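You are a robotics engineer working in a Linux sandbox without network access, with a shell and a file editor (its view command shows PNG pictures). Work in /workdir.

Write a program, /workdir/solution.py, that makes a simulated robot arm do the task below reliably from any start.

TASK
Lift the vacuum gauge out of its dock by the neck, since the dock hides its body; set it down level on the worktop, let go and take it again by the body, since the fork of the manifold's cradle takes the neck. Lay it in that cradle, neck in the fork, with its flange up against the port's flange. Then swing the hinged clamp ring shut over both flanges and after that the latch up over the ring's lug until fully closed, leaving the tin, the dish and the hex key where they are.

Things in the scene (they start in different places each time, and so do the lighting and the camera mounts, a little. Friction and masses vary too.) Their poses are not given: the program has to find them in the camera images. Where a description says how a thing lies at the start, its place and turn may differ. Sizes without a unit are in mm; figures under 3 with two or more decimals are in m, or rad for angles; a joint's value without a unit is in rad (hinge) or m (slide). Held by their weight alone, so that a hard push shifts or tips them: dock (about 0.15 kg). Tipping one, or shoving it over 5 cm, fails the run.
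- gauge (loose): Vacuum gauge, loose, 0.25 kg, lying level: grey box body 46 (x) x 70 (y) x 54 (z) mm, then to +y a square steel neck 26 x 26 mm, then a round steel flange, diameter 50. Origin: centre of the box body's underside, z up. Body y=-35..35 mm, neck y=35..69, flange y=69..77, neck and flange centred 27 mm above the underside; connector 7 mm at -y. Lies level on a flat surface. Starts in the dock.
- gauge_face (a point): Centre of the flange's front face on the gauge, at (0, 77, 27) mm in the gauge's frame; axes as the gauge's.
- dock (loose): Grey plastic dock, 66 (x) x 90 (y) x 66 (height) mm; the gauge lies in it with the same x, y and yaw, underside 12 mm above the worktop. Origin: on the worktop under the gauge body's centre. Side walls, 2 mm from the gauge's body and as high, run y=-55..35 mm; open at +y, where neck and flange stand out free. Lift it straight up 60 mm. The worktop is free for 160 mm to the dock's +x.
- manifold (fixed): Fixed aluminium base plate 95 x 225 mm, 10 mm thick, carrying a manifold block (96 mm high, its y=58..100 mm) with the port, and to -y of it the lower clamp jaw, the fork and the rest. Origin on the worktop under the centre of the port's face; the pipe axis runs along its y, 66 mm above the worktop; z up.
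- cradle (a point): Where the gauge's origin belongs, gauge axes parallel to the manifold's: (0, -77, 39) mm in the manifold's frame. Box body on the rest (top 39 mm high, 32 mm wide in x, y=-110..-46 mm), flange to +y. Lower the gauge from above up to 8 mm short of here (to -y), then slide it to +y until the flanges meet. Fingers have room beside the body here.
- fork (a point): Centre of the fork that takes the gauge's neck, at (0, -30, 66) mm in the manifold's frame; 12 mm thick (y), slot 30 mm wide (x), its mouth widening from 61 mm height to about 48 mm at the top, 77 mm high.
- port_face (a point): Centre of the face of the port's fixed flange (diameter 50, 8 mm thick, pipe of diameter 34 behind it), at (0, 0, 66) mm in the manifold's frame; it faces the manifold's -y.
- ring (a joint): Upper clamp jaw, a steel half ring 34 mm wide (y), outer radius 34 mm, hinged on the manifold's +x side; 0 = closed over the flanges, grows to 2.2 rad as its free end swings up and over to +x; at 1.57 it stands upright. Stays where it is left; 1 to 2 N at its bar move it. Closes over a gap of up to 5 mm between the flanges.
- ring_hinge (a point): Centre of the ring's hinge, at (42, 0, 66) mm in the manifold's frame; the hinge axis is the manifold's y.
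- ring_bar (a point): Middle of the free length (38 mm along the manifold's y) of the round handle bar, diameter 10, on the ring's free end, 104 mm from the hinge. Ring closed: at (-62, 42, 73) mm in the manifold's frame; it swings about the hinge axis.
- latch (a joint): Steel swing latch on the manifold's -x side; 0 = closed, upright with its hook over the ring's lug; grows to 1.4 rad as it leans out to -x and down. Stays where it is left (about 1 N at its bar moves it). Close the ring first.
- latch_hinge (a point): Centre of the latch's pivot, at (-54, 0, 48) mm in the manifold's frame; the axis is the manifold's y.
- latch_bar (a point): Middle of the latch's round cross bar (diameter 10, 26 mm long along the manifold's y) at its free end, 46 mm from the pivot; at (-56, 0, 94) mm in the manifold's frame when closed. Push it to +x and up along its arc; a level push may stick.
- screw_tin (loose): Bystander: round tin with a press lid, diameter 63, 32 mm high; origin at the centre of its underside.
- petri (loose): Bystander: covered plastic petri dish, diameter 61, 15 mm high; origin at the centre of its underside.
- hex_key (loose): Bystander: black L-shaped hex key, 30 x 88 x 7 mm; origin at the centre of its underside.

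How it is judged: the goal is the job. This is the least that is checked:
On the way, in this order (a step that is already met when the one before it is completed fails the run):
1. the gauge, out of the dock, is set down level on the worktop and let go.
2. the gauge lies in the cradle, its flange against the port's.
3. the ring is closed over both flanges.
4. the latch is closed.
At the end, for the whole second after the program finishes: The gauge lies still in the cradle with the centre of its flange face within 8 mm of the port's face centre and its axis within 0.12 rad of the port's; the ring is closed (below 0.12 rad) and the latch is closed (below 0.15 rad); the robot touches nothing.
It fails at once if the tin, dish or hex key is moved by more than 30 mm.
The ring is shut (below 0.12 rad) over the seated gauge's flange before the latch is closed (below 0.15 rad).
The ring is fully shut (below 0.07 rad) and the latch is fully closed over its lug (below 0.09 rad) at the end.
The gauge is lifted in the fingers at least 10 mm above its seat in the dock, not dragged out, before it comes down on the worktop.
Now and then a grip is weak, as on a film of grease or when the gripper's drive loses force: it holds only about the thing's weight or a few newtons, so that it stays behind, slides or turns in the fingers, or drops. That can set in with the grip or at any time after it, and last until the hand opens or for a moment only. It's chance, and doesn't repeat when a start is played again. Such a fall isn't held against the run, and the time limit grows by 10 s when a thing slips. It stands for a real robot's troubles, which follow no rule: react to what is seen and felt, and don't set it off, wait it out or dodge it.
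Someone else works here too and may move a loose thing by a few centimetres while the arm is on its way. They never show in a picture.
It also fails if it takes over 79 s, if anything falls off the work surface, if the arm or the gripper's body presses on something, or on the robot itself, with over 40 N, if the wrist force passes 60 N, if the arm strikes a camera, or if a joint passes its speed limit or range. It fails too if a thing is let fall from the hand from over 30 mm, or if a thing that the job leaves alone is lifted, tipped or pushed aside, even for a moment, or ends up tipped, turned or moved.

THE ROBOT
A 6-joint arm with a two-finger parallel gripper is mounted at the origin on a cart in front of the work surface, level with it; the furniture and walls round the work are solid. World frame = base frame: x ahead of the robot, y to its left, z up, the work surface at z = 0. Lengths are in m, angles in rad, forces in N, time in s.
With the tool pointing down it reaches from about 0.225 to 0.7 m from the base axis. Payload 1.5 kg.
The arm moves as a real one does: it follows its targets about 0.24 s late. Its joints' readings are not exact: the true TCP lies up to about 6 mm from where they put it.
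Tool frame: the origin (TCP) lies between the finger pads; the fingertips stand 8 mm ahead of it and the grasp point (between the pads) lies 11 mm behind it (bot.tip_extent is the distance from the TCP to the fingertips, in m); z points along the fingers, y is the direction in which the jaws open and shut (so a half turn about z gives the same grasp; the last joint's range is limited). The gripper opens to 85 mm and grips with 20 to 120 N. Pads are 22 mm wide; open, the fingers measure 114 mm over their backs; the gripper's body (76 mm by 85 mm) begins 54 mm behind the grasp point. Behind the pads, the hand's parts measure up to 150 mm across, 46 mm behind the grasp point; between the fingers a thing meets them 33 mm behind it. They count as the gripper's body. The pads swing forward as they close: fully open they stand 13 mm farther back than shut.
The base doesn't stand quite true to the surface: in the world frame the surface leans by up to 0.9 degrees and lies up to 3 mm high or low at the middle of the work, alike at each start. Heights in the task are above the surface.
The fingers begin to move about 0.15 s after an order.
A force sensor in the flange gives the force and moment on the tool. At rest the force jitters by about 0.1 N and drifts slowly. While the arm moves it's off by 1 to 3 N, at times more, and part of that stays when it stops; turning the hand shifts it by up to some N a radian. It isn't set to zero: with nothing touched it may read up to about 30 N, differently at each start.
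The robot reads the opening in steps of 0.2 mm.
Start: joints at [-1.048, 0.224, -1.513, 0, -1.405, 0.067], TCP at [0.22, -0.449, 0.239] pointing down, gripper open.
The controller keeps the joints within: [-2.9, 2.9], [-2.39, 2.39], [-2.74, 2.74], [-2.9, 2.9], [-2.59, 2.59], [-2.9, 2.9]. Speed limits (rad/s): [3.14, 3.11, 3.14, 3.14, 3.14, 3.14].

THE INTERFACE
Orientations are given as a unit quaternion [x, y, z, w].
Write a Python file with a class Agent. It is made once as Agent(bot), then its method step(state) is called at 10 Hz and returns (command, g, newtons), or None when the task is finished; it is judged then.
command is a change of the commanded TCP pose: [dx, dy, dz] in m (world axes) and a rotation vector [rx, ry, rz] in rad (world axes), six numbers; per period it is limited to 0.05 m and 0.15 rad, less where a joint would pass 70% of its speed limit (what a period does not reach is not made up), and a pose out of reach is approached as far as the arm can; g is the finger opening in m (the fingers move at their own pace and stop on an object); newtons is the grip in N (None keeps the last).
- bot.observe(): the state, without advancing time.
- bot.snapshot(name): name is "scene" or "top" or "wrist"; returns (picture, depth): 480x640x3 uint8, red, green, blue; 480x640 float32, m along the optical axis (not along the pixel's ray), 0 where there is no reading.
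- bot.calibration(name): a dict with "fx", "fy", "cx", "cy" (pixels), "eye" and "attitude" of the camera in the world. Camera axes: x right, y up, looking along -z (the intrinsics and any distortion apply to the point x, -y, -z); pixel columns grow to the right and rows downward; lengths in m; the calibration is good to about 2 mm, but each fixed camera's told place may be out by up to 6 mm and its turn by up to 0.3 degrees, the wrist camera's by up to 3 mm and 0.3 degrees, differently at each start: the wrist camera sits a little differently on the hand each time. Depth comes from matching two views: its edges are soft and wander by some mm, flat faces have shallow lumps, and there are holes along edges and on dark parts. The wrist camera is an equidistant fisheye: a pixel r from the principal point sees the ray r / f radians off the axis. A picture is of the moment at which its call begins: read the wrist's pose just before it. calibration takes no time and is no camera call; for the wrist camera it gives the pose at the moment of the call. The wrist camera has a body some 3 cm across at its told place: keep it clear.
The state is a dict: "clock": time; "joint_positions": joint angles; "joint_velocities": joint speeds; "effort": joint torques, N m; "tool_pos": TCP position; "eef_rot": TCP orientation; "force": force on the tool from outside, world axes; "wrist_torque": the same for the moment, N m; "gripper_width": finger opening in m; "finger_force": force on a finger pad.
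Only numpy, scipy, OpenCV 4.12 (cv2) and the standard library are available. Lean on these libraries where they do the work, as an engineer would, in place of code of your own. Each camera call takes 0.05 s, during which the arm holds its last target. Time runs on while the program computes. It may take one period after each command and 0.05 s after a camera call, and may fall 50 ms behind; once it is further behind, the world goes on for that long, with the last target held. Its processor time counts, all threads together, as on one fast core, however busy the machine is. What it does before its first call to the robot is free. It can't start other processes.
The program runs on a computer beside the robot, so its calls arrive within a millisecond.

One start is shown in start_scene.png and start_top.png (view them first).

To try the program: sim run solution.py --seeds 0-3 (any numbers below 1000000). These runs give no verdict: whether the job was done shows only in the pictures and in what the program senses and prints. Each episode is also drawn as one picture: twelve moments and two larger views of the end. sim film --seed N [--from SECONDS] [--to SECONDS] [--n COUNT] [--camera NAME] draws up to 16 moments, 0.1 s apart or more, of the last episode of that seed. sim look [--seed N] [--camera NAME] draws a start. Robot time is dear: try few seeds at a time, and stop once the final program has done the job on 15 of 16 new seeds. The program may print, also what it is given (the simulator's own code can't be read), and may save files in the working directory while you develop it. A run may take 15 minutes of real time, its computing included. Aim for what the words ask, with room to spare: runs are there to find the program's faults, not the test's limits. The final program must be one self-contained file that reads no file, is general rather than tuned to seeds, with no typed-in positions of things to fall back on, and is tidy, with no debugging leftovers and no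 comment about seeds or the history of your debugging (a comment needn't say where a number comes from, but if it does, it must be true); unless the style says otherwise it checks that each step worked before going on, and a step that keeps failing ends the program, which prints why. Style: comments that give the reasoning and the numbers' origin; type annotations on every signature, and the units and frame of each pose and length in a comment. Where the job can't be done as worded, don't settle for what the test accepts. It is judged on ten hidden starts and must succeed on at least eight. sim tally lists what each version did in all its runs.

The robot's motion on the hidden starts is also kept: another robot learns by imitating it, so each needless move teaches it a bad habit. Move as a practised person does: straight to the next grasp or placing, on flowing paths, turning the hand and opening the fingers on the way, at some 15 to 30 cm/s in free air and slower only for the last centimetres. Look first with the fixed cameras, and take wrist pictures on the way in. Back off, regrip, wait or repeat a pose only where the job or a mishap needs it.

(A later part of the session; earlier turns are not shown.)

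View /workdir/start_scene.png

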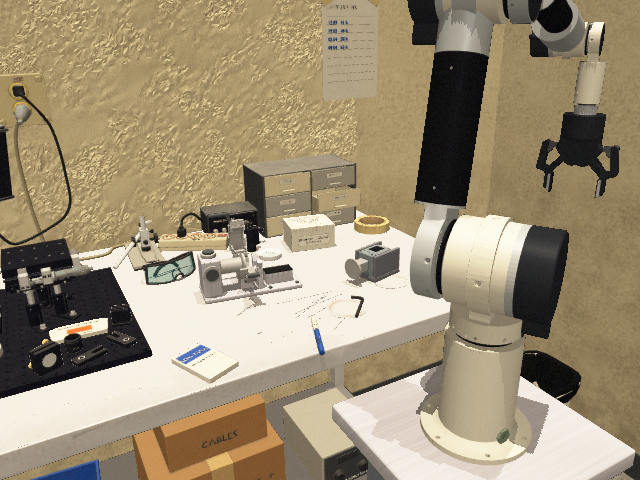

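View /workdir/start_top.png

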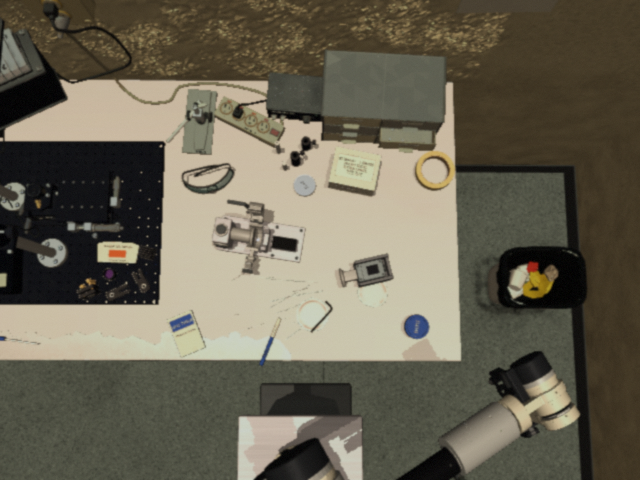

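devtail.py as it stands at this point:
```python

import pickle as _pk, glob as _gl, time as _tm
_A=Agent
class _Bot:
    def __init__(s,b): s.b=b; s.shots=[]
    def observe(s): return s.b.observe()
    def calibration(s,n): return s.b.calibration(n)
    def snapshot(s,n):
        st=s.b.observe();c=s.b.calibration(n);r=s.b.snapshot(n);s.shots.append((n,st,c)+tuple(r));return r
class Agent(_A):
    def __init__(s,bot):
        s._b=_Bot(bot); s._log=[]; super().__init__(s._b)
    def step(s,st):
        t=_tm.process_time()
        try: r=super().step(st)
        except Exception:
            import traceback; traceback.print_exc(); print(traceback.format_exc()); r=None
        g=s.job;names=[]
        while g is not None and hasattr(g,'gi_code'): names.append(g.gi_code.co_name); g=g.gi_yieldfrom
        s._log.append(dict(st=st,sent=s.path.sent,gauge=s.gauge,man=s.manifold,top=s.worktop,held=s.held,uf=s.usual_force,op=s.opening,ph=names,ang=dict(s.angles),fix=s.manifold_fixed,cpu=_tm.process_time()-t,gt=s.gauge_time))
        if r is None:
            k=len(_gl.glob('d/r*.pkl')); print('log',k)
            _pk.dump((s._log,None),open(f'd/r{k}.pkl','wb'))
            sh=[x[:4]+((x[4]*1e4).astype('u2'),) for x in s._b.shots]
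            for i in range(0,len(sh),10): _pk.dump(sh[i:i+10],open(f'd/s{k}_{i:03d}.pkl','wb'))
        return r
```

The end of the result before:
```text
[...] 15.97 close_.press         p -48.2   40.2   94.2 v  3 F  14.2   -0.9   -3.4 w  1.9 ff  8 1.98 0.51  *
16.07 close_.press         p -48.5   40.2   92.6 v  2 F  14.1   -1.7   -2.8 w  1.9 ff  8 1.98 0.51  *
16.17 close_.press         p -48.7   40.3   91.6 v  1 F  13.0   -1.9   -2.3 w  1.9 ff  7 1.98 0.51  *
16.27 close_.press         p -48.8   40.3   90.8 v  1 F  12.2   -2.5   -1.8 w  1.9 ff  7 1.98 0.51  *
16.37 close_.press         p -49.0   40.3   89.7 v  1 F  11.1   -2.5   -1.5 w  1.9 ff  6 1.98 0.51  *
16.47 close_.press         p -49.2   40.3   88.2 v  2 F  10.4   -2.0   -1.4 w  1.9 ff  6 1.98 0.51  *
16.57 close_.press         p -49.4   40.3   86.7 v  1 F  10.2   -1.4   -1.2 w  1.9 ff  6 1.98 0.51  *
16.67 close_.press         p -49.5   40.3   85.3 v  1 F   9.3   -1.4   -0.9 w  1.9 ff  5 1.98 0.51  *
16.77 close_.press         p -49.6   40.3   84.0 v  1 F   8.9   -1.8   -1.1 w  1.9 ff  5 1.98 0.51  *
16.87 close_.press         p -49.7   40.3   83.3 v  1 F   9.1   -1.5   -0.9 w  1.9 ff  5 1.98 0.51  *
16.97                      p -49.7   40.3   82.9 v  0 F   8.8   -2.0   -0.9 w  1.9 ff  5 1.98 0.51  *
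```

```bash
cd /workdir; cat > ld.py <<'E'
import sys,pickle,glob
exec(open('solution.py').read())
class B:
    def __init__(s,st,c,im,d): s.a=st,c,im,d.astype('f4')/1e4
    def calibration(s,n): return s.a[1]
    def observe(s): return s.a[0]
    def snapshot(s,n): return s.a[2:]
def load(k):
    L,_=pickle.load(open(f'd/r{k}.pkl','rb'));S=sum([pickle.load(open(f,'rb')) for f in sorted(glob.glob(f'd/s{k}_*.pkl'))],[])
    out=[]
    for s in S:
        v=View(B(*s[1:]),s[0]);v.t=s[1]['clock'];v.im=s[3][...,::-1].copy();v.name=s[0]
        v.prev=max([l for l in L if l['st']['clock']<v.t-.06] or L[:1],key=lambda l:l['st']['clock']);out.append(v)
    return L,out
def sheet(ims,n=4,sc=.75):
    ims=[cv2.resize(i,None,fx=sc,fy=sc,interpolation=cv2.INTER_AREA) for i in ims]
    while len(ims)%n: ims.append(ims[0]*0)
    cv2.imwrite('v.png',np.vstack([np.hstack(ims[i:i+n]) for i in range(0,len(ims),n)]))
E
cat > t3.py <<'E'
from ld import *
L,V=load(sys.argv[1]);ims=[]
ts=[float(x) for x in sys.argv[2:]]
for v in V[1:]:
    M=v.prev['man']
    if np.linalg.norm((v.tool-M@REST)[:2,3])>.17: continue
    sc=[find_screw(v,M,x) for x in SCREWS];e=rectangle_edges(v,M@REST,REST_HALF,.01)
    print('%.2f'%v.t,np.round(M[:3,3]*1e3,1),[None if p is None else np.round((to_local(M,p)-x)[:2]*1e3,1).tolist() for p,x in zip(sc,SCREWS)],len(e[0]))
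    for p in sc:
        if p is not None: cv2.circle(v.im,tuple(v.project(p)[0].astype(int)),9,(0,0,255))
    for p in e[0]: cv2.circle(v.im,tuple(v.project(p)[0].astype(int)),1,(0,255,0))
    cv2.putText(v.im,'%.2f'%v.t,(5,20),0,.7,(0,0,255),2)
for t in ts: ims.append(min(V,key=lambda v:abs(v.t-t)).im)
sheet(ims)
E
python3 t3.py 1 7.17 9.3 9.8 10.3 12.9 13.1 13.4 13.6 13.9 14.1 14.37 14.62 14.87 15.1 15.37 15.6
```

View /workdir/v.png

```text
5.22 [577.   28.5   4.5] [None, None, None, None] 0
5.47 [577.   28.5   4.1] [None, None, None, None] 4
5.72 [577.   28.5   3.8] [None, None, None, None] 10
6.67 [577.9  31.1   3.7] [None, None, None, None] 1
6.92 [577.9  31.1   3.7] [None, None, None, None] 0
7.17 [577.9  31.1   3.9] [[2.6, -3.9], None, None, None] 0
9.32 [579.5  26.7   3.7] [None, None, None, None] 11
9.57 [577.4  27.2   3.7] [[1.5, 3.8], None, None, None] 0
9.82 [579.8  30.4   3.8] [[0.3, 1.3], None, None, None] 8
10.07 [580.1  32.    4. ] [[0.1, 0.8], None, None, None] 0
10.32 [580.3  32.7   4. ] [[-0.1, 0.0], [-0.6, 0.7], None, None] 0
10.57 [579.5  33.2   4. ] [[-0.0, -0.2], [-0.5, 0.0], None, None] 0
12.12 [579.1  33.2   4. ] [[0.1, -0.1], [-0.9, 0.0], None, None] 0
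12.37 [578.8  33.3   4.1] [[0.2, -0.0], [-0.8, 0.0], None, None] 0
12.62 [578.8  33.3   4.1] [[0.4, 0.1], [-0.2, 0.2], None, None] 0
12.87 [578.9  33.4   4. ] [[0.8, 0.2], [0.4, 0.3], None, None] 0
13.12 [579.4  33.5   3.9] [None, [0.5, 0.4], None, [0.4, 0.3]] 0
13.37 [580.   33.8   3.5] [None, [0.6, -0.1], None, [0.4, 0.0]] 0
13.62 [580.3  33.6   2.7] [None, [0.5, 0.1], None, [0.2, 0.0]] 3
13.87 [580.4  33.5   2.2] [None, [-0.1, -0.0], None, [-0.0, -0.0]] 8
14.12 [585.5  32.3   2. ] [None, [-5.5, 0.1], None, [-5.5, -0.0]] 5
14.37 [580.3  33.5   1.9] [None, [-0.1, 0.0], None, [-0.1, 0.0]] 13
14.62 [585.5  32.4   2.1] [None, [-5.4, 0.2], None, [-5.4, 0.2]] 1
14.87 [580.3  33.8   2.3] [None, [-0.1, 0.3], None, [0.7, 0.6]] 0
15.12 [581.3  34.4   2.6] [None, [-0.7, 0.2], None, [-0.9, 0.3]] 0
15.37 [580.4  34.9   3.1] [[-0.5, 0.1], None, [-0.6, -0.3], None] 0
15.62 [579.8  35.1   3.5] [None, None, [0.2, 0.3], None] 2
```

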